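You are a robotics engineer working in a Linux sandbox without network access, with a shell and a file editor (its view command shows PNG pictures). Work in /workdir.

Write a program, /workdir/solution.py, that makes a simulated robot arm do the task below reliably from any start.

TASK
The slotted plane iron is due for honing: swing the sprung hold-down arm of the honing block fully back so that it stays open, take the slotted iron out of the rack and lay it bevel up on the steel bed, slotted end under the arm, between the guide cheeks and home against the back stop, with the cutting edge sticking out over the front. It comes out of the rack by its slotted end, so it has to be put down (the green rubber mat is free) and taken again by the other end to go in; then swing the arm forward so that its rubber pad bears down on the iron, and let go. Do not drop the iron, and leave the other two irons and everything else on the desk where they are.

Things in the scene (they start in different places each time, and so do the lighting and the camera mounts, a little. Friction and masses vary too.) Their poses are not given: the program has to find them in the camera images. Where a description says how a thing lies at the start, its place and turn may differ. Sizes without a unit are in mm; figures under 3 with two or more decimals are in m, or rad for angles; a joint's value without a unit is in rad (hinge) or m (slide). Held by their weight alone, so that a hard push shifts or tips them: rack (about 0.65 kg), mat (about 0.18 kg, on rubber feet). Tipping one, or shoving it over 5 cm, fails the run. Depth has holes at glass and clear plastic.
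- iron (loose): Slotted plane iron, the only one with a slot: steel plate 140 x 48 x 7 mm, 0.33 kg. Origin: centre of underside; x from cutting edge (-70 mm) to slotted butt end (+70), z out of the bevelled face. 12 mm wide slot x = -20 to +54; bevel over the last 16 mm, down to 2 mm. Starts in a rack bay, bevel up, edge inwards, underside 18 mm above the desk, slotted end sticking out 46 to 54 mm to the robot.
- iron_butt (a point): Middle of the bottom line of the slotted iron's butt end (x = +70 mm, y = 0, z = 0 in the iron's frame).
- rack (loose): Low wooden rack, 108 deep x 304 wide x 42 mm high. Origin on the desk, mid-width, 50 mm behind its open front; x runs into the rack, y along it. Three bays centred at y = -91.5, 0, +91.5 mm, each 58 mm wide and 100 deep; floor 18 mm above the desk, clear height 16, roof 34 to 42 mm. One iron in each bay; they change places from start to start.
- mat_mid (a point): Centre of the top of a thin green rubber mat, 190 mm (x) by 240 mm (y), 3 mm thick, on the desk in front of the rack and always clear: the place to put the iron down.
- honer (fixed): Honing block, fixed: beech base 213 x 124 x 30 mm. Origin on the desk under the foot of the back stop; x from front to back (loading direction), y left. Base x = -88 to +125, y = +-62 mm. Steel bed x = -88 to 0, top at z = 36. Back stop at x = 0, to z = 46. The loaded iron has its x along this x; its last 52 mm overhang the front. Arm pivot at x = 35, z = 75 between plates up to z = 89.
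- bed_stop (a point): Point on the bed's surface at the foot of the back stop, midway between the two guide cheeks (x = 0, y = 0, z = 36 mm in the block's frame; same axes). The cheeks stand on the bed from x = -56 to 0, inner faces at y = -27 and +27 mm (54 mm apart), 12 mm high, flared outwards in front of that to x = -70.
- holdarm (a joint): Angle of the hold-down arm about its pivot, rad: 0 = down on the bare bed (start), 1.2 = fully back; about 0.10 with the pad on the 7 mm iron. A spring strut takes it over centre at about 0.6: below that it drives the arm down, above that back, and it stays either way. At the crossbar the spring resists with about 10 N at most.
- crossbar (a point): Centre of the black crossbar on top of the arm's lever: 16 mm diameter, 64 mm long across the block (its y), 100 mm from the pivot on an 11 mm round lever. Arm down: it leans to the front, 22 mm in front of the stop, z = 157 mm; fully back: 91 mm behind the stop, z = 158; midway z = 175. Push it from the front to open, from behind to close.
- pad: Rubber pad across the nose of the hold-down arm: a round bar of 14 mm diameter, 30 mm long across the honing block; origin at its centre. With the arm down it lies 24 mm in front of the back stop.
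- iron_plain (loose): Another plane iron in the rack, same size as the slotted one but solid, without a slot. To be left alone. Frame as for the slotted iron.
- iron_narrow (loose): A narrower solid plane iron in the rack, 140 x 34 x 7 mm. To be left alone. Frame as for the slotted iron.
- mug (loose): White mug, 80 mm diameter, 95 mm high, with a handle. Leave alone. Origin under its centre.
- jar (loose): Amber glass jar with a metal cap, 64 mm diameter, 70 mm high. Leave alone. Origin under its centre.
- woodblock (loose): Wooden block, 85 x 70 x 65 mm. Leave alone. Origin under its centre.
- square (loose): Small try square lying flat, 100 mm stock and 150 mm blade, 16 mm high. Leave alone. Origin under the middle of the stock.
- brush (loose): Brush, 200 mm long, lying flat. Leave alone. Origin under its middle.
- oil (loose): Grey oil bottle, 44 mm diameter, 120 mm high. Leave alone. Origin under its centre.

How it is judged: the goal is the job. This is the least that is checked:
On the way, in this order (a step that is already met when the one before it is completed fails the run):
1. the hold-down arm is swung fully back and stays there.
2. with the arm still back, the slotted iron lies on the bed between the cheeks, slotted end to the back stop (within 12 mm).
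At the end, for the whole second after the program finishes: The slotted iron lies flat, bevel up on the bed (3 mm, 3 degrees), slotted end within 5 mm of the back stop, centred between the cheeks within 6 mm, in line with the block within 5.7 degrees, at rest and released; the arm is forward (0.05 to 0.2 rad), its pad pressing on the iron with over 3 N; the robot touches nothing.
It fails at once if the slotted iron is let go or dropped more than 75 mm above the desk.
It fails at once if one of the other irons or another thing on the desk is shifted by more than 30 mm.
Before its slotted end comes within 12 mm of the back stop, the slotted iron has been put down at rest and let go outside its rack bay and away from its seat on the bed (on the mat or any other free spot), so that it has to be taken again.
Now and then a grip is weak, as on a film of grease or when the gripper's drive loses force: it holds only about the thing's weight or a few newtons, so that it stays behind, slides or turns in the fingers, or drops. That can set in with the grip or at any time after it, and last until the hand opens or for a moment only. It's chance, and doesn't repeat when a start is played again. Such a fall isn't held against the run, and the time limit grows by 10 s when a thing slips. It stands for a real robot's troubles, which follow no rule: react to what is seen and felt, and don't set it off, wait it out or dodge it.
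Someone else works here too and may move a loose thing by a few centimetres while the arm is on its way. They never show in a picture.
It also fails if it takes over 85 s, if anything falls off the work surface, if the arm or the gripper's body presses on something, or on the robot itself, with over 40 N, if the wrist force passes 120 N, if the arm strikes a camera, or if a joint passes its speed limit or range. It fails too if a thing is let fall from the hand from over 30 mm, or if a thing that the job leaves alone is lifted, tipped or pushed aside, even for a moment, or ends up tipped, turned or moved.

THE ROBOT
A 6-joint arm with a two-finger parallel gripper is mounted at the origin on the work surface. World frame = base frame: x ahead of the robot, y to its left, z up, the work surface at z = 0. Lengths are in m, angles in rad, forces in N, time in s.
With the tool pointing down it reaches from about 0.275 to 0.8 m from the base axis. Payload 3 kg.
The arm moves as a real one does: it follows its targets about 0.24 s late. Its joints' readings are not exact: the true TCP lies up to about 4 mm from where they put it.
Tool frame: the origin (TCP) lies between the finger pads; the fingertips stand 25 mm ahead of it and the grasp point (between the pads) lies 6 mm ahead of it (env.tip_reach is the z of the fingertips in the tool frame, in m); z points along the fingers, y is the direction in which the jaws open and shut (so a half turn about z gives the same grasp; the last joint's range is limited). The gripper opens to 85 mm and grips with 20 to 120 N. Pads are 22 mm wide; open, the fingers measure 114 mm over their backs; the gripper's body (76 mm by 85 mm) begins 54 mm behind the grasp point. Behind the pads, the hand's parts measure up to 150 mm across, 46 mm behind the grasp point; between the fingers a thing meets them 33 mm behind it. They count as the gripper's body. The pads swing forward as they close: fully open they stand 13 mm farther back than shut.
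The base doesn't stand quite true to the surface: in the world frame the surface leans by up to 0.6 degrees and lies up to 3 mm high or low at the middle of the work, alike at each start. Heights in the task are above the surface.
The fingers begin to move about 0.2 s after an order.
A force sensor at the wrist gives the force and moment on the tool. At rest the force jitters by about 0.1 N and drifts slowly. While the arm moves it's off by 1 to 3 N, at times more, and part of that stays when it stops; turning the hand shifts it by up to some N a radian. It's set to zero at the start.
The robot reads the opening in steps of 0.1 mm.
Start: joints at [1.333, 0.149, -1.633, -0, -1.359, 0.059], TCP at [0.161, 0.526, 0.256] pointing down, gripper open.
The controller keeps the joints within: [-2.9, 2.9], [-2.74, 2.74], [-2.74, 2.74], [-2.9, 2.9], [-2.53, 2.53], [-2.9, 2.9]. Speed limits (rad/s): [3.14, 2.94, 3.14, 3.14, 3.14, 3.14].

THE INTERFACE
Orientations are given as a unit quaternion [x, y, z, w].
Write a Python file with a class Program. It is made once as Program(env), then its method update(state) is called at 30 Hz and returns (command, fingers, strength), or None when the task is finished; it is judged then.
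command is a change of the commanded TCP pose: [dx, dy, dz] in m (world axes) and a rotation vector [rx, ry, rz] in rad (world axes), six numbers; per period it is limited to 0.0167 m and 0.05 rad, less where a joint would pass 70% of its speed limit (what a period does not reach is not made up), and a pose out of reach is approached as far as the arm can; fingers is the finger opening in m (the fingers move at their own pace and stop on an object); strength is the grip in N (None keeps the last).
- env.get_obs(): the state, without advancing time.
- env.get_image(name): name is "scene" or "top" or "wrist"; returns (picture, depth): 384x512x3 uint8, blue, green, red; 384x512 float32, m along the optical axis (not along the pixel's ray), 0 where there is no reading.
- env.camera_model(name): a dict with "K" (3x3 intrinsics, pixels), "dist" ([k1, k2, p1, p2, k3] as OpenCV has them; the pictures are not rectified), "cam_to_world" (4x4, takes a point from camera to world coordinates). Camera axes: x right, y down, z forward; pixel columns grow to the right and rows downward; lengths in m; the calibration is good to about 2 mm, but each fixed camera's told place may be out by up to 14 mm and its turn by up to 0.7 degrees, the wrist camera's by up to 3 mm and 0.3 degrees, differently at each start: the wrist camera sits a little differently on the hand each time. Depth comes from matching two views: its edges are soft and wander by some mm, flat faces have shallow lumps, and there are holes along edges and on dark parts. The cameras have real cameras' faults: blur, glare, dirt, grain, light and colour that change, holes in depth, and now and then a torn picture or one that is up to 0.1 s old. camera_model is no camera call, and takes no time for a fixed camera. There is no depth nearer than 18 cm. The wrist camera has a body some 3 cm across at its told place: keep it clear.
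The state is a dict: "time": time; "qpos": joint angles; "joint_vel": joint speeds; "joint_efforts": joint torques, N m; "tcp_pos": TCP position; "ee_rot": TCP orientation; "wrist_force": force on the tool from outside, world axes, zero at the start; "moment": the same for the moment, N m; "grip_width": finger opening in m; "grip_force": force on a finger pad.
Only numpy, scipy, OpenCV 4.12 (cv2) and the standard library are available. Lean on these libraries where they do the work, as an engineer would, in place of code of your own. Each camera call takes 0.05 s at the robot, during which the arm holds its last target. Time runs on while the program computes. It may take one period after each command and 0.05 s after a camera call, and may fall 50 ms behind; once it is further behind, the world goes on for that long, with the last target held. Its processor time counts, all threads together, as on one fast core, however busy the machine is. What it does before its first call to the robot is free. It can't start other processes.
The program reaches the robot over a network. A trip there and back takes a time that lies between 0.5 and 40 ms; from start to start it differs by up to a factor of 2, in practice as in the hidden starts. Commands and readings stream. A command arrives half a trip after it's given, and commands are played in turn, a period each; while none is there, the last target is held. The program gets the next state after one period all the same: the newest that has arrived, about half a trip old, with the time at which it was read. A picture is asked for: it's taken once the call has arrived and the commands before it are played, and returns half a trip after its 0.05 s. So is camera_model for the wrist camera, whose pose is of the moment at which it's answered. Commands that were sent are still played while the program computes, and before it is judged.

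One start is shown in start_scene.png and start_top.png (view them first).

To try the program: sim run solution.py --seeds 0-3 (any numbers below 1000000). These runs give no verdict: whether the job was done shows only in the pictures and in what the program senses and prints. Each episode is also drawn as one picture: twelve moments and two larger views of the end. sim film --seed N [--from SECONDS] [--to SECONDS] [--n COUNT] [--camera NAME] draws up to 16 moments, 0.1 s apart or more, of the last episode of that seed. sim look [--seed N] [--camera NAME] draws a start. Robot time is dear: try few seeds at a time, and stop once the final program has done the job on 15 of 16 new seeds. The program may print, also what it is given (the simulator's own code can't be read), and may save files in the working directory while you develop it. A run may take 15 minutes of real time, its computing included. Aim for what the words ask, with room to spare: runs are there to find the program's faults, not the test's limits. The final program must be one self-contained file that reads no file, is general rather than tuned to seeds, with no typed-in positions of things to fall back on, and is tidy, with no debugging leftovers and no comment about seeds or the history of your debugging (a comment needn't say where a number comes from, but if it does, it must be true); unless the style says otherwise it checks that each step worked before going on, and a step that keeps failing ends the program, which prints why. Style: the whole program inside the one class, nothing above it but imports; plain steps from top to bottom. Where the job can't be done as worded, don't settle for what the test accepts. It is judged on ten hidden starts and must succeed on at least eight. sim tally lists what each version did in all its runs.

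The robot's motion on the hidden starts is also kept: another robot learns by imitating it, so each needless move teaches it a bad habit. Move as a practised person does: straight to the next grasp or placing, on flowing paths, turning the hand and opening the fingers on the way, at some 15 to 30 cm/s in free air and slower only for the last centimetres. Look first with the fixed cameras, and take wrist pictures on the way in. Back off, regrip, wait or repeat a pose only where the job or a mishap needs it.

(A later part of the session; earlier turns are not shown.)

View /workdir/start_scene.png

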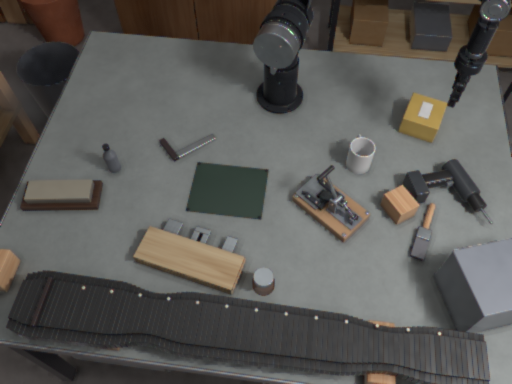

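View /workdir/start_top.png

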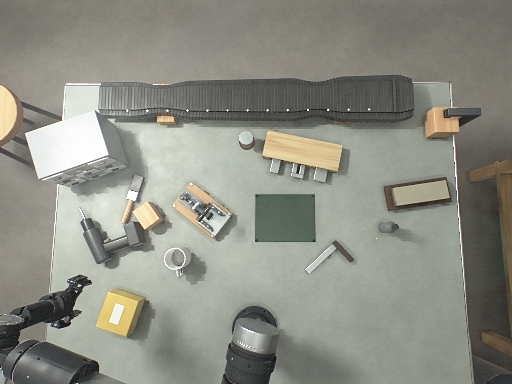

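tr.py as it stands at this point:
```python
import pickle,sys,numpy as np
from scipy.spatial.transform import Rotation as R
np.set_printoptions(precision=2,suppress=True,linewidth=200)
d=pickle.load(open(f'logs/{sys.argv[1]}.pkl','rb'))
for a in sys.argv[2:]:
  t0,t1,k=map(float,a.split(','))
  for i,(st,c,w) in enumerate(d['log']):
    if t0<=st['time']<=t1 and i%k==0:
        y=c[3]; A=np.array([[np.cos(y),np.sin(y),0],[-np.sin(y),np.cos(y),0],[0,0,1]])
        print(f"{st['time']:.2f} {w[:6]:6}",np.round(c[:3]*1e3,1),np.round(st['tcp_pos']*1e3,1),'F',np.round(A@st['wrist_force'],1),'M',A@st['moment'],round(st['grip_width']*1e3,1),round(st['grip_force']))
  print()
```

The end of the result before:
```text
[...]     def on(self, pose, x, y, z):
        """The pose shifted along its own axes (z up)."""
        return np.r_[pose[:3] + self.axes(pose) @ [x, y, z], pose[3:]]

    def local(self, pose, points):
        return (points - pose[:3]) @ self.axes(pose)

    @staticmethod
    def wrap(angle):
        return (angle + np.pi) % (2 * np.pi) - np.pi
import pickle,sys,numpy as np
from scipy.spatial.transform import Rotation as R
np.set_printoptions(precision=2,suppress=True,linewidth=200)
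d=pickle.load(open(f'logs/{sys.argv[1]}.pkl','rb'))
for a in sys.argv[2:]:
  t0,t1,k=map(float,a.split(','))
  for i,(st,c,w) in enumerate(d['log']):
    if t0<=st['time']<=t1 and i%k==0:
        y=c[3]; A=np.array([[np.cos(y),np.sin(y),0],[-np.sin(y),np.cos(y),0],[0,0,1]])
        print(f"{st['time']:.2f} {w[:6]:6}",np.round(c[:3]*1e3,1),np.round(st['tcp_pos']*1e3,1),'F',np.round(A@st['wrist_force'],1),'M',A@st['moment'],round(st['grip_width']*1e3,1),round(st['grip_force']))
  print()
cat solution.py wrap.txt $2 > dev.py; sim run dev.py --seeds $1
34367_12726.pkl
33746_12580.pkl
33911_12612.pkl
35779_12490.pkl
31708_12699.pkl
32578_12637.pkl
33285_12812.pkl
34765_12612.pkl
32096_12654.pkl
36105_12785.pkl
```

```bash
cd /workdir && sim film --seed 302 --from 17.6 --to 22.1 --n 16 --camera wrist; cat wrap.txt | head -80
```

```text
picture: /workdir/pics/part_3_302.png


import pickle, functools, inspect
Base = Program
def fmt(p):
    if isinstance(p, np.ndarray) and p.shape == (5,): return str(np.round(np.r_[p[:3]*1e3, np.degrees(p[3:])], 1).tolist())
    return str(p) if isinstance(p, (bool, float, np.bool_, type(None), tuple)) else ''
class Rec:
    def __init__(s, env, o): s.e = env; s.o = o; s.tip_reach = env.tip_reach
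    def camera_model(s, n):
        m = s.e.camera_model(n); s.o.models[n] = m; return m
    def get_obs(s): return s.e.get_obs()
    def get_image(s, n):
        r = s.e.get_image(n); s.o.pics.append((n, r, s.o.state, s.o.where, getattr(s.o, 'grasp', None))); return r
class Program(Base):
    def __init__(s, env):
        s.log = []; s.pics = []; s.models = {}; s.where = ''; s.ev = []
        Base.__init__(s, Rec(env, s))
    def update(s, st):
        try: r = Base.update(s, st)
        except Exception:
            import traceback; print(traceback.format_exc()); r = None
        s.log.append((st, s.command.copy(), s.where))
        if r is None:
            tag = '%d_%d' % (s.models['top']['cam_to_world'][0, 3]*1e5, s.models['top']['cam_to_world'][2, 3]*1e4)
            print('log', tag)
            pickle.dump(dict(log=s.log, pics=s.pics, models=s.models, ev=s.ev, honer=getattr(s,'honer',None), rack=getattr(s,'rack',None), mount=s.cameras['wrist'].pose), open(f'logs/{tag}.pkl', 'wb'))
        return r
def hook(n):
    f = getattr(Base, n)
    def note(s, t0, r, i0):
        F = [l[0]['wrist_force'] for l in s.log[max(i0-1,0):]]
        pk = np.linalg.norm(np.array(F) - F[0], axis=1).max() if F else 0
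        x = EXTRA.get(n, lambda s: '')(s)
        s.ev.append((n, t0, s.state['time'], r))
        print(f"{t0:5.1f}-{s.state['time']:5.1f} {n} {fmt(r)} " + (f"F{pk:.0f} " if pk > 3 else '') + x)
    if inspect.isgeneratorfunction(f):
        def g(s, *a, **k):
            t0 = s.state['time']; w = s.where; s.where = n; i0 = len(s.log)
            r = yield from f(s, *a, **k); s.where = w; note(s, t0, r, i0); return r
    else:
        def g(s, *a, **k):
            t0 = s.state['time']; w = s.where; s.where = n; r = f(s, *a, **k); s.where = w; note(s, t0, r, len(s.log)+1); return r
    setattr(Program, n, g)
EXTRA = dict(measure_honer=lambda s: fmt(s.honer) + ' mount ' + str(np.round(s.cameras['wrist'].pose[:3, 3]*1e3 - [76.1, 23.6, -118.1], 1)),
    feel=lambda s: fmt(s.measured()) + ' inhoner ' + str(np.round(s.local(s.honer, s.measured()[:3])*1e3, 1)),
    take=lambda s: fmt(s.measured()) + ' w %.1f f %.0f' % (s.state['grip_width']*1e3, s.state['grip_force']),
    load=lambda s: str(getattr(s,'room','')),
    find_in_rack=lambda s: 'rack ' + fmt(s.rack),
    find_iron=lambda s: 'inhoner ' + str(np.round(s.local(s.honer, s.ev_last[:3])*1e3, 1)) if hasattr(s, 'ev_last') else '')
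for n in 'measure_honer push_crossbar crossbar_seen_at find_in_rack find_iron take feel held_level lay_on_mat load put_down close_arm'.split():
    if hasattr(Base, n): hook(n)
_d = Base.detect_iron
def _det(s, *a, **k):
    r = _d(s, *a, **k)
    if r is not None: s.ev_last = r
    elif s.where != 'find_iron' or a[1]: print('   no iron', k, a[1:], getattr(s,'last_misfit',0))
    return r
Program.detect_iron = _det
_b = Base.detect_on_bed
def _bed(s, *a):
    r = _b(s, *a)
    if r is not None: s.ev_last = r; print('   on bed', np.round(s.local(s.honer, r[:3])*1e3, 1).tolist(), round(float(np.degrees(s.wrap(r[3]-s.honer[3]))), 1))
    return r
Program.detect_on_bed = _bed
_j = Base.job
def _job(s):
    home = s.measured()
    try: yield from _j(s)
    except RuntimeError as e: print('STOPPED', e)
    yield from s.rise(0.25); home[3] = s.command[3]
    yield from s.move(home, 0.35); s.where = 'end'; s.env.get_image('top'); s.env.get_image('scene')
Program.job = _job
```

View /workdir/pics/part_3_302.png

```bash
cd /workdir && python3 - <<'E'
import pickle,glob,os,numpy as np
for f in sorted(glob.glob('logs/*.pkl'),key=os.path.getmtime)[-4:]:
    d=pickle.load(open(f,'rb')); print(f)
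    print('  ',[(n,round(a,1),round(b,1),r if isinstance(r,(bool,np.bool_)) else '') for n,a,b,r in d['ev'] if n in('take','held_level','put_down','load','lay_on_mat')])
E
```

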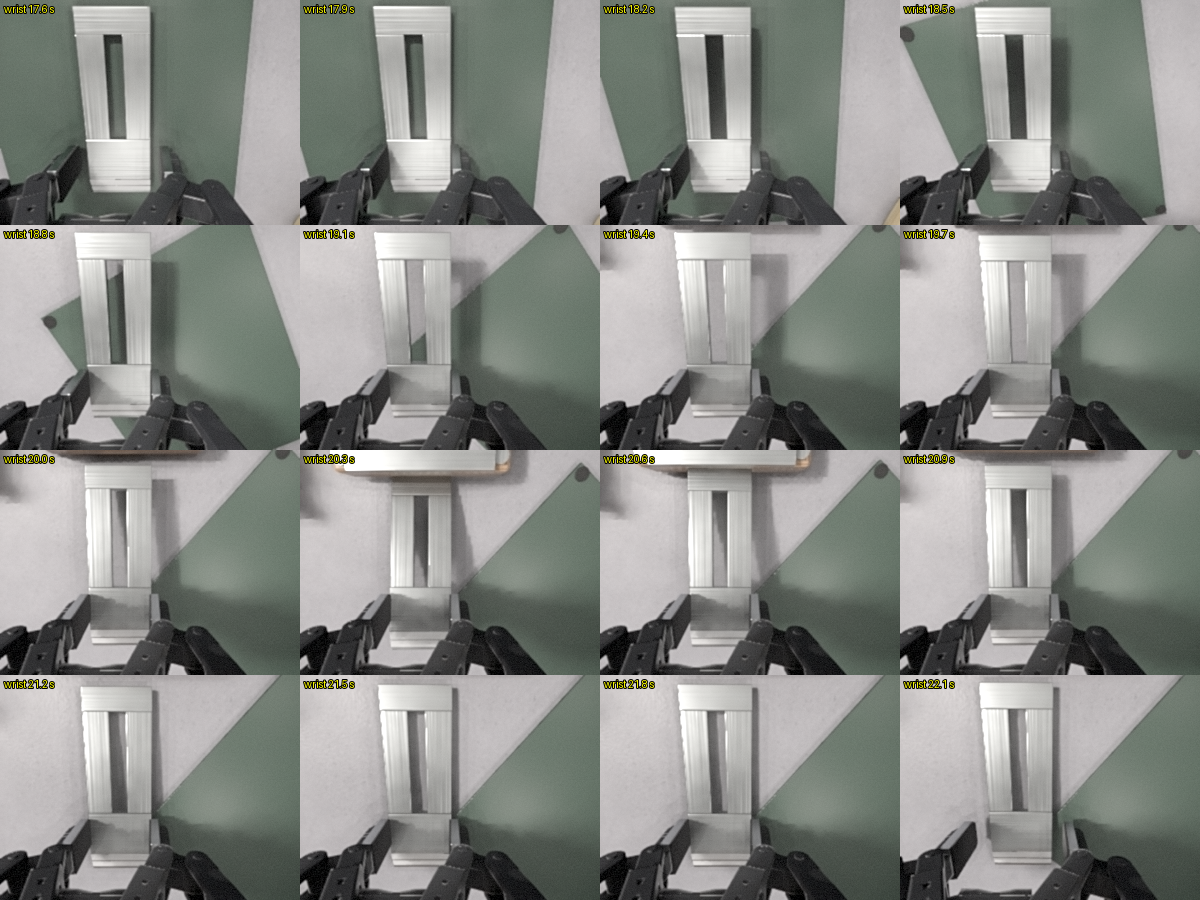

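```text
logs/35779_12490.pkl
   [('take', 7.1, 8.7, True), ('held_level', 10.4, 10.4, np.True_), ('lay_on_mat', 7.1, 13.0, ''), ('take', 16.2, 17.8, True), ('held_level', 19.3, 19.3, np.True_), ('load', 16.2, 23.1, '')]
logs/33911_12612.pkl
   [('take', 7.3, 8.8, True), ('held_level', 10.4, 10.4, np.True_), ('lay_on_mat', 7.3, 13.2, ''), ('take', 16.4, 18.0, True), ('held_level', 20.1, 20.1, np.True_), ('load', 16.4, 23.9, '')]
logs/33746_12580.pkl
   [('take', 7.5, 9.0, True), ('held_level', 10.7, 10.7, np.False_), ('put_down', 10.7, 12.4, ''), ('lay_on_mat', 7.5, 12.4, ''), ('take', 13.6, 15.2, True), ('held_level', 15.6, 15.6, np.True_), ('lay_on_mat', 13.6, 17.8, ''), ('take', 21.0, 22.6, True), ('held_level', 24.7, 24.7, np.True_), ('load', 21.0, 28.5, '')]
logs/34367_12726.pkl
   [('take', 7.6, 9.1, True), ('held_level', 10.7, 10.7, np.True_), ('lay_on_mat', 7.6, 13.3, ''), ('take', 16.5, 18.1, True), ('put_down', 18.8, 19.2, ''), ('load', 16.5, 19.2, ''), ('take', 20.3, 21.9, True), ('held_level', 23.5, 23.5, np.True_), ('load', 20.3, 27.4, '')]
```

```bash
cd /workdir && python3 tr.py 34367_12726 17.9,19.3,2; python3 tr.py 33746_12580 8.9,10.8,3; python3 - <<'E'
import pickle,cv2,numpy as np
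d=pickle.load(open('logs/33746_12580.pkl','rb'))
im=[p[1][0] for p in d['pics'] if p[3]=='held_level']
cv2.imwrite('/tmp/a.png',np.hstack(im[:2]))
E
```

```bash
cd /workdir && sim run solution.py --seeds 304-307
```

View /tmp/a.png

```text
17.94 take   [ 415.8 -148.1   26.9] [ 416.2 -147.8   28.2] F [-0.1  0.1 -0.2] M [ 0.   -0.01 -0.  ] 66.0 0
18.01 take   [ 415.8 -148.1   26.9] [ 416.2 -147.8   28. ] F [-0.1  0.2 -0.2] M [ 0.02 -0.   -0.01] 60.2 0
18.07 take   [ 415.8 -148.1   26.9] [ 416.2 -147.8   27.8] F [-0.2  0.2 -0.2] M [-0.   -0.01 -0.  ] 50.4 0
18.14 load   [ 415.8 -148.1   28.9] [ 416.3 -147.8   28. ] F [ 1.9  4.1 25.1] M [ 0.6  -0.4  -0.02] 46.3 40
18.21 load   [ 415.8 -148.1   33.6] [ 416.3 -147.8   28. ] F [ 1.9  3.9 25.8] M [ 0.59 -0.4  -0.03] 46.3 40
18.27 load   [ 416.3 -147.7   40.4] [ 416.3 -147.8   28. ] F [ 2.2  4.  25.7] M [ 0.58 -0.41 -0.03] 46.3 40
18.34 load   [ 418.9 -145.6   47.4] [ 416.2 -147.7   27.8] F [-0.5 -0.8  0.4] M [-0.14  0.05 -0.05] 46.1 44
18.41 load   [ 423.6 -141.8   52.5] [ 415.9 -147.6   28.2] F [-0.5 -0.9 -3.2] M [-0.19  0.07 -0.07] 46.1 43
18.48 load   [ 430.3 -136.2   55.1] [ 414.1 -146.8   30.9] F [-1.4 -0.1 -2.6] M [-0.1   0.1  -0.05] 46.1 42
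18.54 load   [ 438.5 -129.2   55.8] [ 412.8 -144.9   35.4] F [-1.5  2.1 -2.9] M [0.12 0.14 0.01] 46.0 41
18.61 load   [ 446.8 -121.8   56.4] [ 415.2 -142.5   41. ] F [-0.4  1.6 -2. ] M [0.21 0.09 0.07] 45.7 41
18.68 load   [ 455.1 -114.1   57.1] [ 420.6 -139.1   45.9] F [-0.3  1.2 -2.7] M [0.17 0.11 0.07] 45.2 41
18.74 load   [ 451.9 -116.    55.9] [ 428.5 -134.6   51.1] F [0.7 0.1 0.3] M [-0.01  0.02 -0.01] 37.9 0
18.81 put_do [ 437.2 -127.7   52.9] [ 436.7 -128.9   55. ] F [-0.3  0.8  0.4] M [0.01 0.01 0.  ] 30.3 0
18.88 put_do [ 428.5 -134.6   51.1] [ 443.9 -123.    56.9] F [ 0.3 -0.6  0.5] M [-0.07 -0.07 -0.  ] 30.0 0
18.94 put_do [ 428.5 -134.6   51.1] [ 446.  -120.7   56.8] F [ 1.   0.6 -1.2] M [ 0.06 -0.09 -0.01] 30.0 0
19.01 put_do [ 428.5 -134.6   51.1] [ 444.1 -121.7   55.8] F [ 0.2 -0.7  0.8] M [-0.07 -0.05 -0.  ] 31.4 0
19.07 put_do [ 428.5 -134.6   51.1] [ 438.3 -124.2   53.4] F [-0.2  0.  -0.6] M [ 0.02  0.01 -0.  ] 40.8 0
19.14 put_do [ 428.5 -134.6   51.1] [ 433.5 -126.5   51.9] F [ 0.3  1.1 -0.1] M [0.04 0.01 0.  ] 50.7 0
19.21 find_i [ 428.5 -134.6   53.4] [ 431.4 -128.4   51.4] F [ 0.2  0.2 -0. ] M [ 0.01 -0.01 -0.  ] 60.5 0
19.27 find_i [ 428.8 -134.4   59.1] [ 430.6 -130.2   51.5] F [-0.2  0.3  0. ] M [ 0.  0. -0.] 65.9 0

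8.99 lay_on [ 595.7 -231.1   39.3] [ 596.  -231.    40.2] F [-0.2 -0.2  4.2] M [-0.02  0.07 -0.  ] 46.5 44
9.09 lay_on [ 595.7 -231.1   40.6] [ 596.  -231.    40.2] F [-0.4 -0.8  7.7] M [-0.2   0.11 -0.  ] 46.5 44
9.19 lay_on [ 595.6 -231.3   43.4] [ 596.  -231.    40.2] F [ 0.9 -1.4  3.9] M [-0.24 -0.02 -0.02] 46.5 44
9.29 lay_on [ 593.  -230.6   46.1] [ 596.  -231.    40.2] F [ 0.9 -1.2  3.8] M [-0.2  -0.05 -0.01] 46.5 44
9.39 lay_on [ 586.5 -229.    47.5] [ 596.  -231.    40.2] F [ 1.  -1.2  3.8] M [-0.22 -0.04 -0.02] 46.5 44
9.49 lay_on [ 576.5 -226.6   47.6] [ 594.8 -230.5   40.4] F [ 2.7 -0.5 -0.1] M [-0.06 -0.19  0.  ] 46.5 44
9.59 lay_on [ 566.  -224.3   47.6] [ 589.  -228.6   41.8] F [ 1.6 -0.2 -2.4] M [-0.01 -0.02  0.  ] 46.5 43
9.69 lay_on [ 555.5 -222.2   47.6] [ 580.6 -225.8   44.4] F [ 1.7 -0.2 -2.4] M [-0.01 -0.02  0.01] 46.5 43
9.79 lay_on [ 544.9 -220.5   47.6] [ 571.9 -223.    46.4] F [ 1.2 -0.1 -2.5] M [-0.01 -0.    0.  ] 46.5 42
9.89 lay_on [ 534.3 -219.    47.6] [ 562.9 -220.    47.3] F [ 0.8 -0.9 -1.9] M [0.   0.   0.01] 46.5 42
9.99 lay_on [ 523.6 -217.8   47.6] [ 553.1 -217.3   47.5] F [ 1.5 -3.  -2.4] M [-0.54 -0.13 -0.21] 46.5 42
10.09 lay_on [ 512.9 -216.6   47.6] [ 542.7 -215.4   47.6] F [ 1.6 -1.5 -2.1] M [-0.22 -0.06 -0.1 ] 46.5 42
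10.19 lay_on [ 502.6 -214.1   47.8] [ 531.9 -213.8   47.5] F [ 1.3  0.1 -1.9] M [ 0.03 -0.01  0.  ] 46.5 42
10.29 lay_on [ 493.3 -208.3   49.8] [ 521.3 -212.5   47.5] F [ 1.5 -0.7 -2.5] M [ 0.01 -0.    0.01] 46.5 42
10.39 lay_on [ 484.9 -199.9   53.8] [ 510.8 -210.6   47.7] F [ 1.2 -0.5 -2.7] M [-0.02  0.    0.01] 46.5 42
10.49 lay_on [ 477.4 -190.5   58.2] [ 500.6 -207.1   48.7] F [ 1.   0.4 -2.3] M [ 0.01 -0.03  0.01] 46.4 41
10.59 lay_on [ 470.7 -180.3   60.5] [ 490.3 -203.4   51.3] F [ 1.4 -1.4 -2.2] M [-0.09  0.02  0.  ] 46.1 41
10.69 put_do [ 465.2 -169.6   60.2] [ 481.7 -196.9   55. ] F [ 0.6 -0.6 -2.4] M [-0.03  0.02  0.  ] 46.1 41
```

```text
seed 304: ran (30.9 s, 0.12 s of it while the program computed)
  peaks (forces smoothed over 0.04 s; joint_speed as a share of its limit): {'wrist_N': 24.94, 'joint_speed': 0.5}
  printed:
    Done: the iron is clamped on the bed.
seed 305: ran (30.17 s, 0.13 s of it while the program computed)
  peaks (forces smoothed over 0.04 s; joint_speed as a share of its limit): {'wrist_N': 26.15, 'joint_speed': 0.51}
  printed:
    Done: the iron is clamped on the bed.
seed 306: ran (30.4 s, 0.13 s of it while the program computed)
  peaks (forces smoothed over 0.04 s; joint_speed as a share of its limit): {'wrist_N': 24.69, 'joint_speed': 0.53}
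  printed:
    Done: the iron is clamped on the bed.
seed 307: ran (32.67 s, 0.12 s of it while the program computed)
  peaks (forces smoothed over 0.04 s; joint_speed as a share of its limit): {'wrist_N': 24.8, 'joint_speed': 0.46}
  printed:
    Done: the iron is clamped on the bed.
seed 304 drawn, picture: /workdir/pics/film_131_304.png
seed 305 drawn, picture: /workdir/pics/film_131_305.png
seed 306 drawn, picture: /workdir/pics/film_131_306.png
seed 307 drawn, picture: /workdir/pics/film_131_307.png
4 run
```

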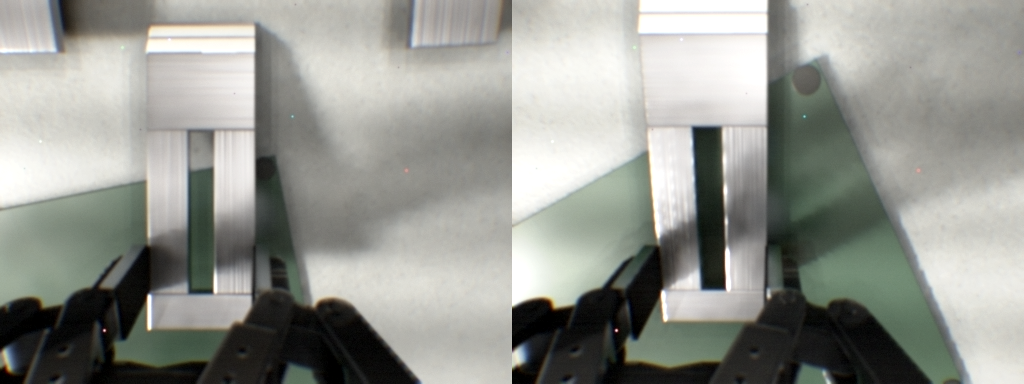

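```bash
cd /workdir && sim run solution.py --seeds 308-311
```

```bash
cd /workdir && python3 - <<'E'
import cv2,glob,numpy as np
ims=[]
for s in range(300,308):
    im=cv2.imread(sorted(glob.glob(f'pics/film_*_{s}.png'))[-1])[675:,:600]
    ims.append(cv2.resize(im,(480,360),interpolation=cv2.INTER_AREA))
cv2.imwrite('/tmp/a.png',np.vstack([np.hstack(ims[:4]),np.hstack(ims[4:])]))
E
```

View /tmp/a.png

```text
seed 308: ran (30.39 s, 0.12 s of it while the program computed)
  peaks (forces smoothed over 0.04 s; joint_speed as a share of its limit): {'wrist_N': 27.08, 'joint_speed': 0.46}
  printed:
    Done: the iron is clamped on the bed.
seed 309: ran (30.29 s, 0.13 s of it while the program computed)
  peaks (forces smoothed over 0.04 s; joint_speed as a share of its limit): {'wrist_N': 26.38, 'joint_speed': 0.47}
  printed:
    Done: the iron is clamped on the bed.
seed 310: ran (30.73 s, 0.12 s of it while the program computed)
  peaks (forces smoothed over 0.04 s; joint_speed as a share of its limit): {'wrist_N': 25.11, 'joint_speed': 0.48}
  printed:
    Done: the iron is clamped on the bed.
seed 311: ran (30.51 s, 0.13 s of it while the program computed)
  peaks (forces smoothed over 0.04 s; joint_speed as a share of its limit): {'wrist_N': 25.58, 'joint_speed': 0.54}
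  printed:
    Done: the iron is clamped on the bed.
seed 308 drawn, picture: /workdir/pics/film_135_308.png
seed 309 drawn, picture: /workdir/pics/film_135_309.png
seed 310 drawn, picture: /workdir/pics/film_135_310.png
seed 311 drawn, picture: /workdir/pics/film_135_311.png
4 run
```

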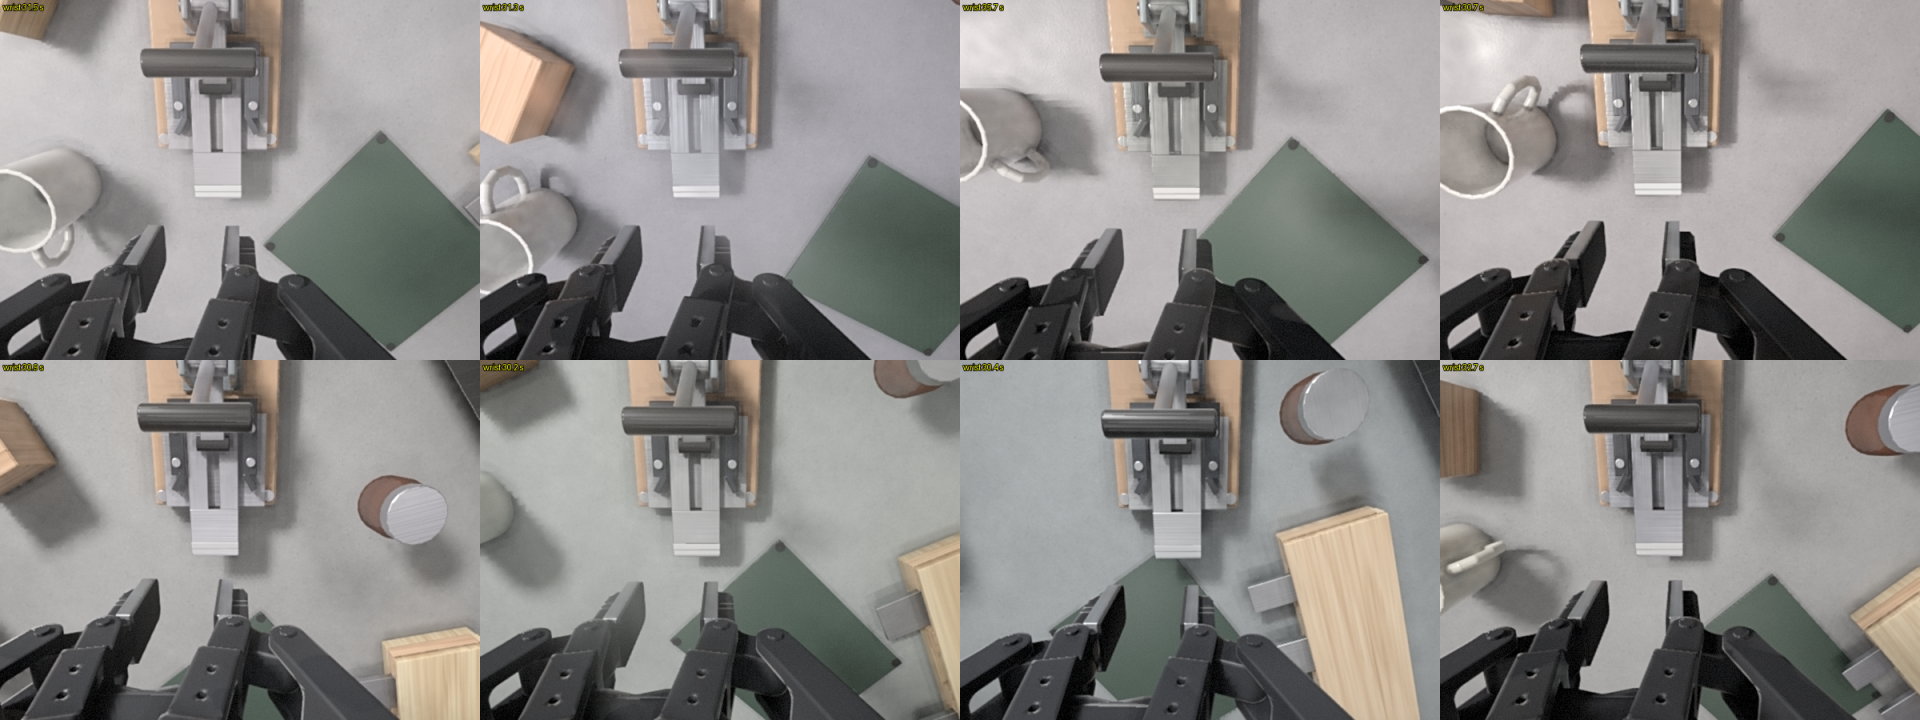

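```bash
cd /workdir && sim run solution.py --seeds 312-315 && python3 - <<'E'
import cv2,glob,numpy as np
ims=[]
for s in range(308,316):
    im=cv2.imread(sorted(glob.glob(f'pics/film_*_{s}.png'))[-1])[675:,:600]
    ims.append(cv2.resize(im,(480,360),interpolation=cv2.INTER_AREA))
cv2.imwrite('/tmp/a.png',np.vstack([np.hstack(ims[:4]),np.hstack(ims[4:])]))
ims=[]
for s in range(300,316):
    im=cv2.imread(sorted(glob.glob(f'pics/film_*_{s}.png'))[-1])
    a=cv2.cvtColor(im[:225,:300],cv2.COLOR_BGR2GRAY).astype('f4');b=cv2.cvtColor(im[450:675,900:1200],cv2.COLOR_BGR2GRAY).astype('f4')
    b*=np.median(a)/np.median(b)
    o=np.clip(np.dstack([a,a,b]),0,255).astype('u1')
    o=cv2.resize(o,(500,375),interpolation=cv2.INTER_CUBIC); cv2.putText(o,str(s),(430,25),0,.8,(0,255,255),2)
    ims.append(o)
cv2.imwrite('/tmp/b.png',np.vstack([np.hstack(ims[i:i+4]) for i in range(0,16,4)]))
E
```

View /tmp/a.png

View /tmp/b.png

```text
seed 312: ran (30.07 s, 0.12 s of it while the program computed)
  peaks (forces smoothed over 0.04 s; joint_speed as a share of its limit): {'wrist_N': 25.41, 'joint_speed': 0.48}
  printed:
    Done: the iron is clamped on the bed.
seed 313: ran (31.02 s, 0.13 s of it while the program computed)
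  peaks (forces smoothed over 0.04 s; joint_speed as a share of its limit): {'wrist_N': 25.8, 'joint_speed': 0.53}
  printed:
    Done: the iron is clamped on the bed.
seed 314: ran (30.09 s, 0.12 s of it while the program computed)
  peaks (forces smoothed over 0.04 s; joint_speed as a share of its limit): {'wrist_N': 27.71, 'joint_speed': 0.48}
  printed:
    Done: the iron is clamped on the bed.
seed 315: ran (31.1 s, 0.11 s of it while the program computed)
  peaks (forces smoothed over 0.04 s; joint_speed as a share of its limit): {'wrist_N': 24.71, 'joint_speed': 0.49}
  printed:
    Done: the iron is clamped on the bed.
seed 312 drawn, picture: /workdir/pics/film_139_312.png
seed 313 drawn, picture: /workdir/pics/film_139_313.png
seed 314 drawn, picture: /workdir/pics/film_139_314.png
seed 315 drawn, picture: /workdir/pics/film_139_315.png
4 run
```

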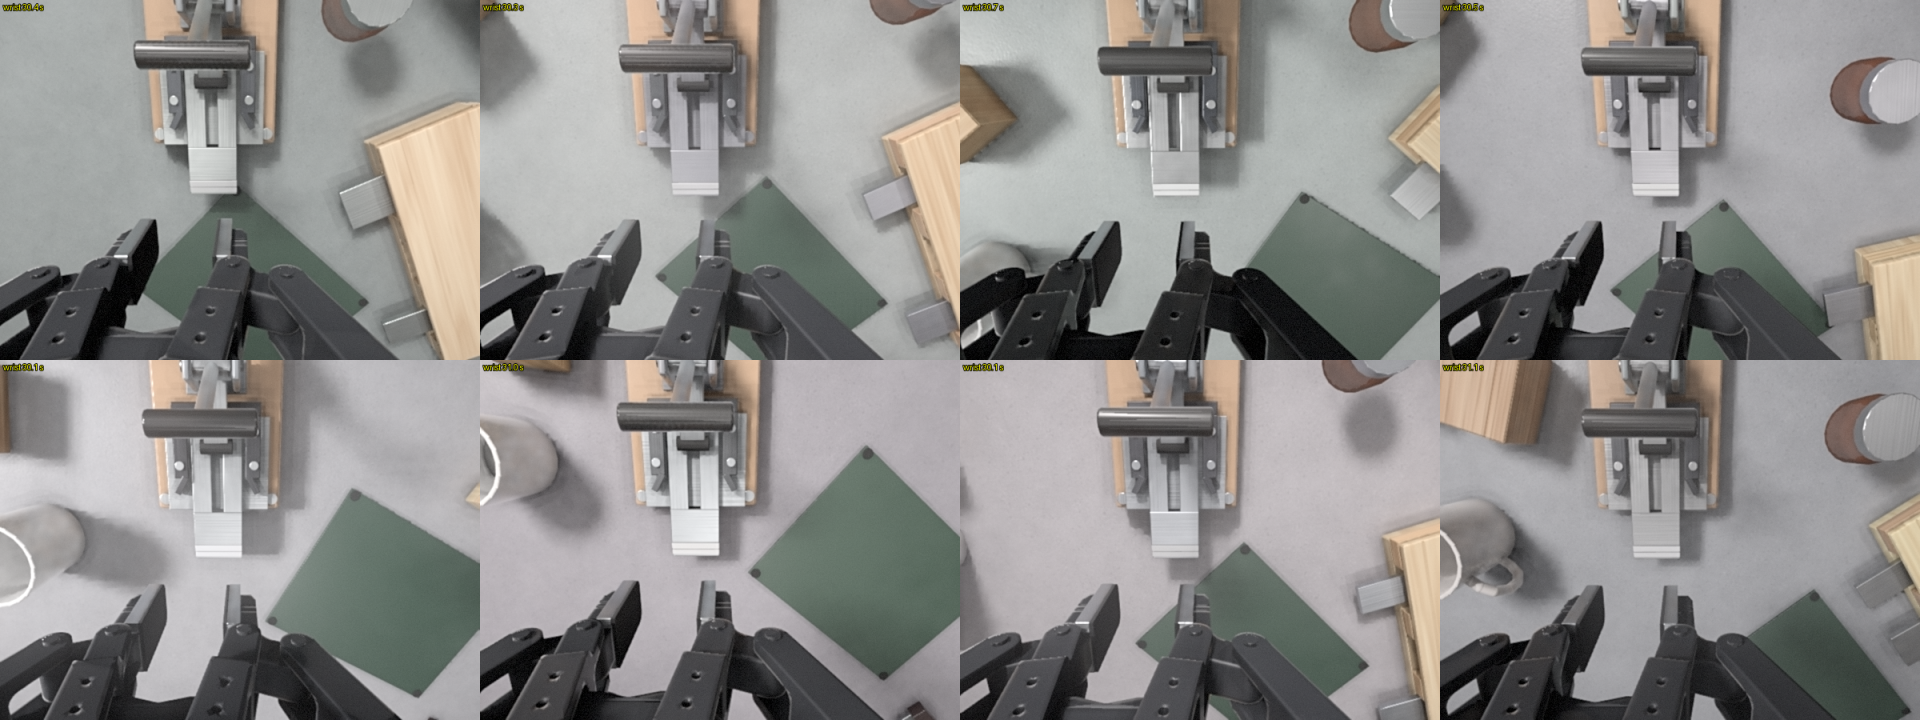

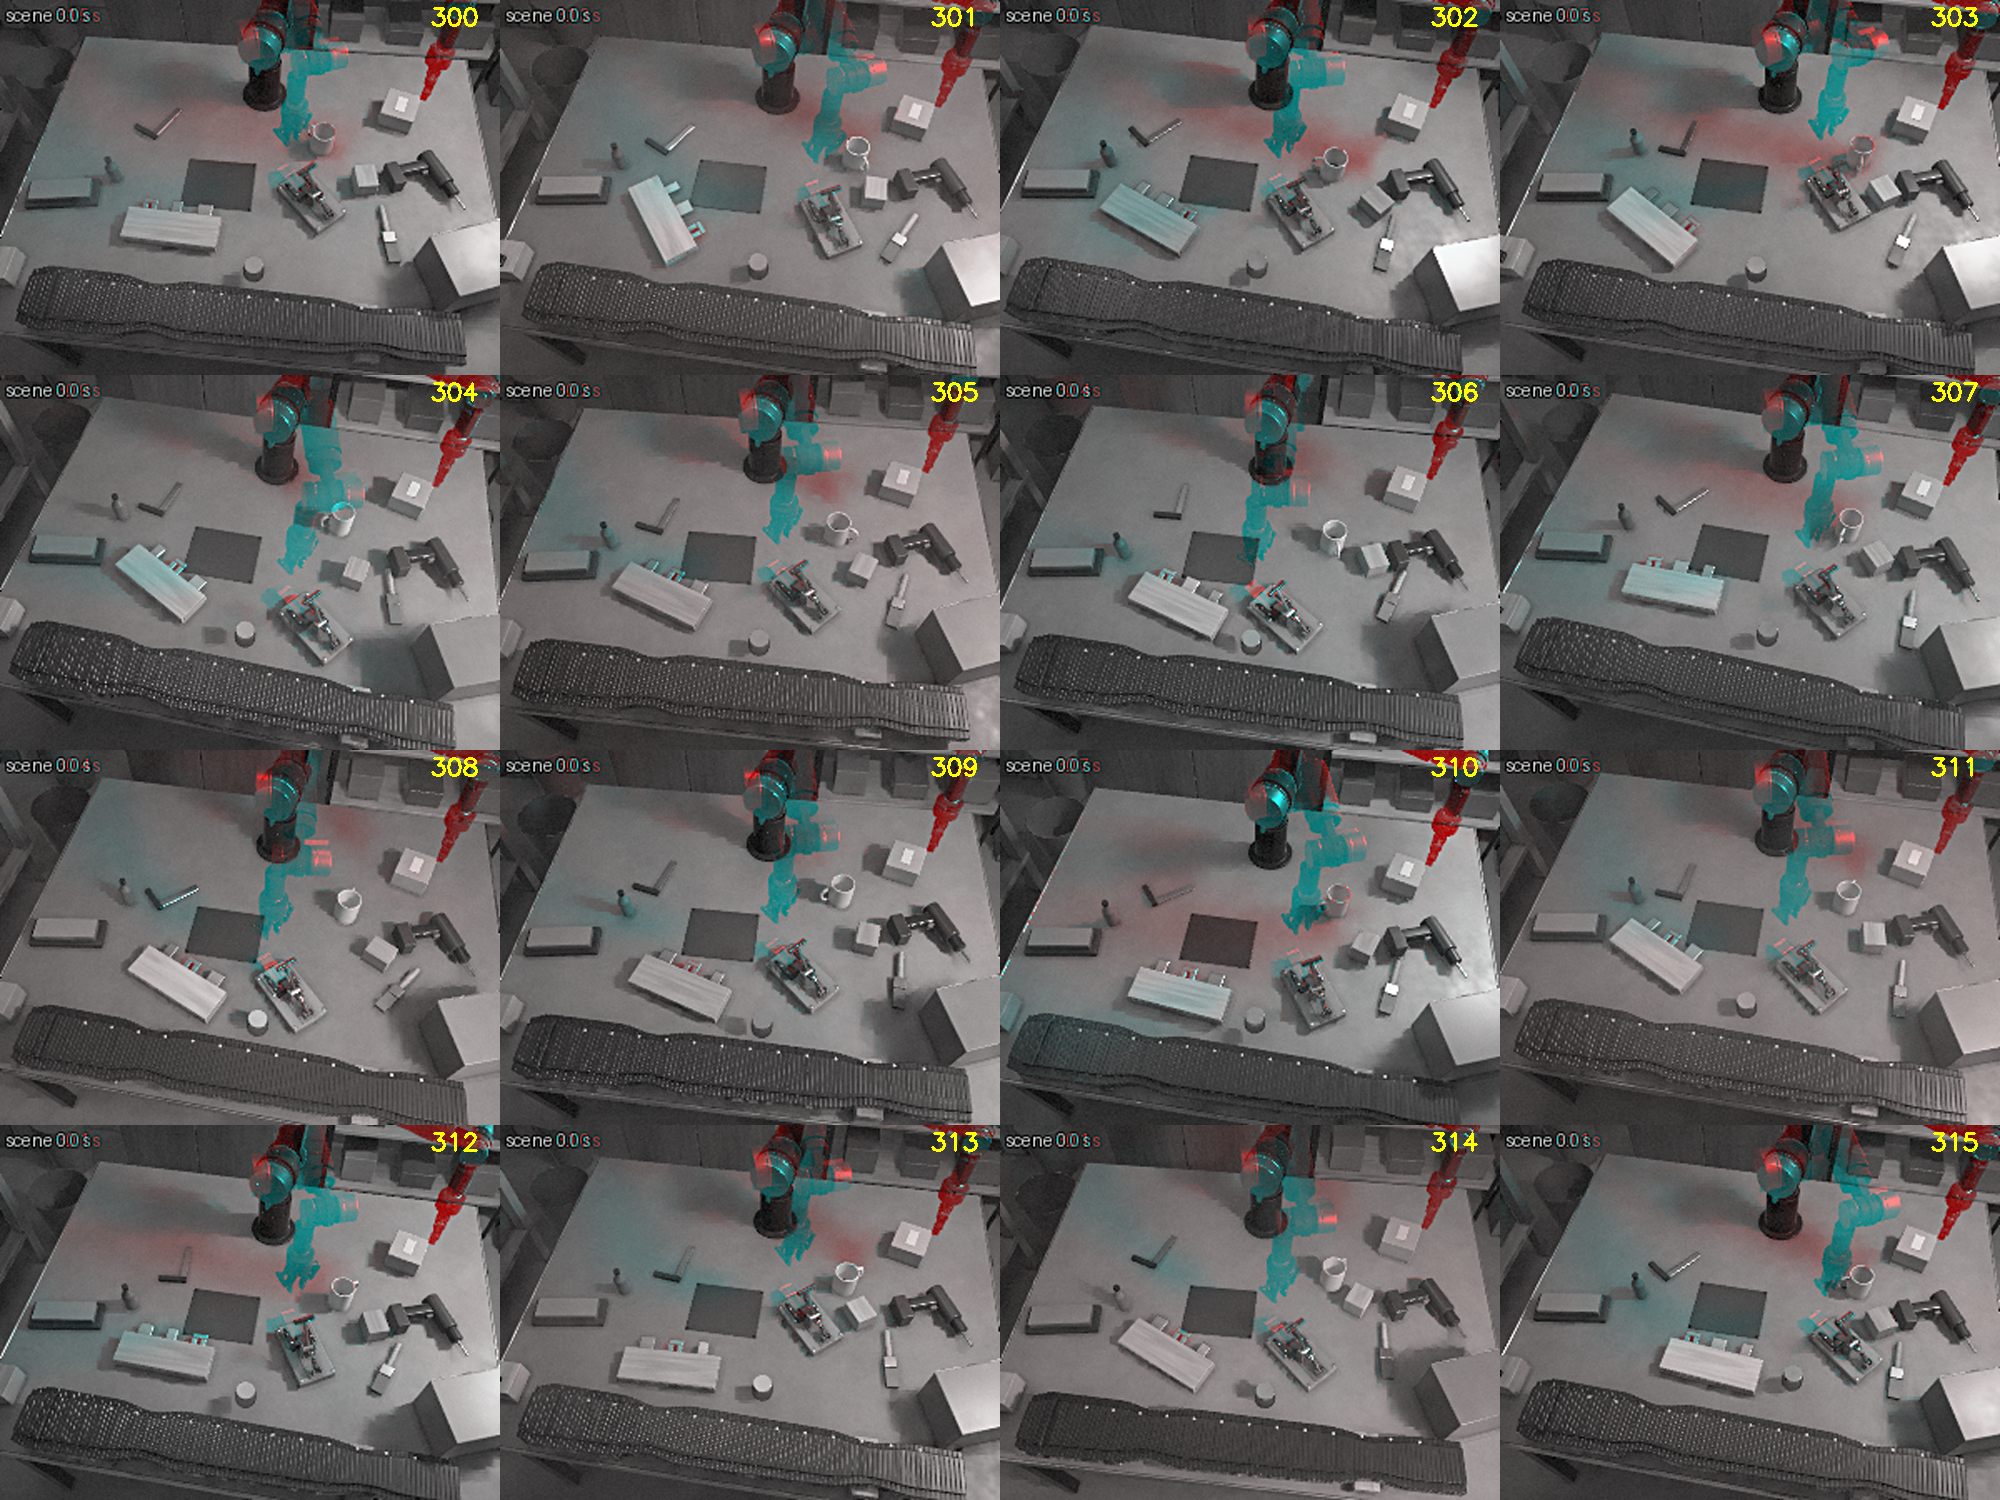

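```bash
cd /workdir && sim tally | tail -40; python3 - <<'E'
import cv2,glob,numpy as np
for s in range(300,316):
    pass
im=cv2.imread(sorted(glob.glob('pics/film_*_301.png'))[-1])
a=cv2.cvtColor(im[:225,:300],cv2.COLOR_BGR2GRAY).astype('f4');b=cv2.cvtColor(im[450:675,900:1200],cv2.COLOR_BGR2GRAY).astype('f4')
b*=np.median(a)/np.median(b)
for name,(y0,y1,x0,x1) in dict(rack_far=(140,162,85,112),rack_near=(102,125,72,100),jar=(148,172,143,168)).items():
    w=np.eye(2,3,dtype='f4'); cv2.findTransformECC(a[y0:y1,x0:x1],b[y0:y1,x0:x1],w,cv2.MOTION_TRANSLATION,(3,100,1e-5),None,1); print(name,w[:,2])
cv2.imwrite('/tmp/a.png',cv2.resize(np.hstack([im[95:170,65:135],im[545:620,965:1035]]),None,fx=7,fy=7,interpolation=cv2.INTER_CUBIC))
E
```

View /tmp/a.png

```text
versions 1-12: 108 runs
version 13, dev.py: 1 runs, on seeds 137; peak wrist force 26 N, highest fall 0 mm, largest shift of a thing to be left alone 36 mm
version 14, dev.py: 1 runs, on seeds 101; peak wrist force 25 N, highest fall 4 mm, largest shift of a thing to be left alone 0 mm
version 15, dev.py: 1 runs, on seeds 128; peak wrist force 27 N, highest fall 4 mm, largest shift of a thing to be left alone 0 mm
version 16, dev.py: 1 runs, on seeds 102; peak wrist force 16 N, highest fall 0 mm, largest shift of a thing to be left alone 0 mm
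version 17, dev.py: 1 runs, on seeds 106; peak wrist force 26 N, highest fall 0 mm, largest shift of a thing to be left alone 0 mm
version 18, dev.py: 1 runs, on seeds 107; peak wrist force 28 N, highest fall 10 mm, largest shift of a thing to be left alone 0 mm
version 19, dev.py: 2 runs, on seeds 100,137; peak wrist force 26 N, highest fall 0 mm, largest shift of a thing to be left alone 2 mm
version 20, dev.py: 1 runs, on seeds 102; peak wrist force 25 N, highest fall 0 mm, largest shift of a thing to be left alone 0 mm
version 21, dev.py: 1 runs, on seeds 106; peak wrist force 26 N, highest fall 0 mm, largest shift of a thing to be left alone 0 mm
version 22, dev.py: 1 runs, on seeds 137; peak wrist force 26 N, highest fall 0 mm, largest shift of a thing to be left alone 4 mm
version 23, dev.py: 4 runs, on seeds 200-203; peak wrist force 27 N, highest fall 1 mm, largest shift of a thing to be left alone 1 mm
version 24, solution.py as it stands: 16 runs, on seeds 300-315; peak wrist force 31 N, highest fall 0 mm, largest shift of a thing to be left alone 2 mm
rack_far [-0.08613795 -0.4093876 ]
rack_near [-0.2131936  -0.11863957]
jar [-0.00345919 -0.00240766]
```

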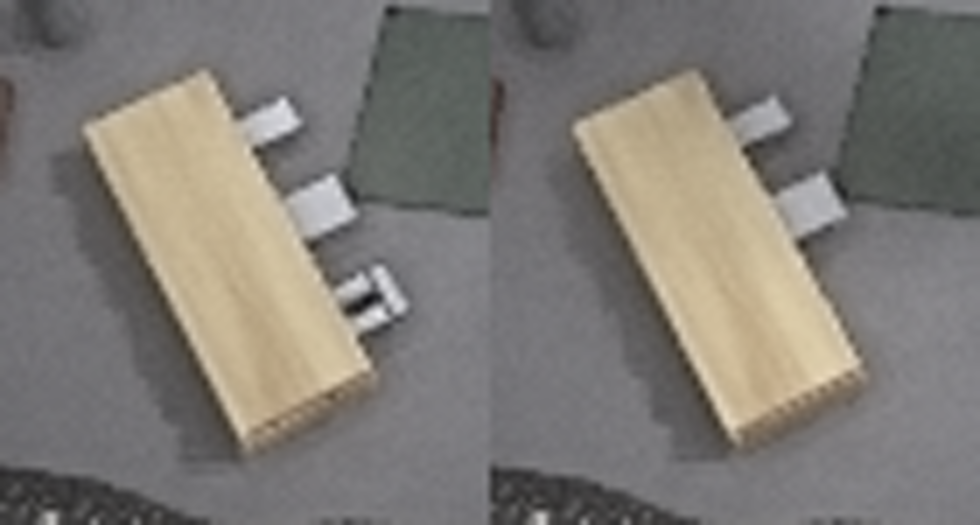

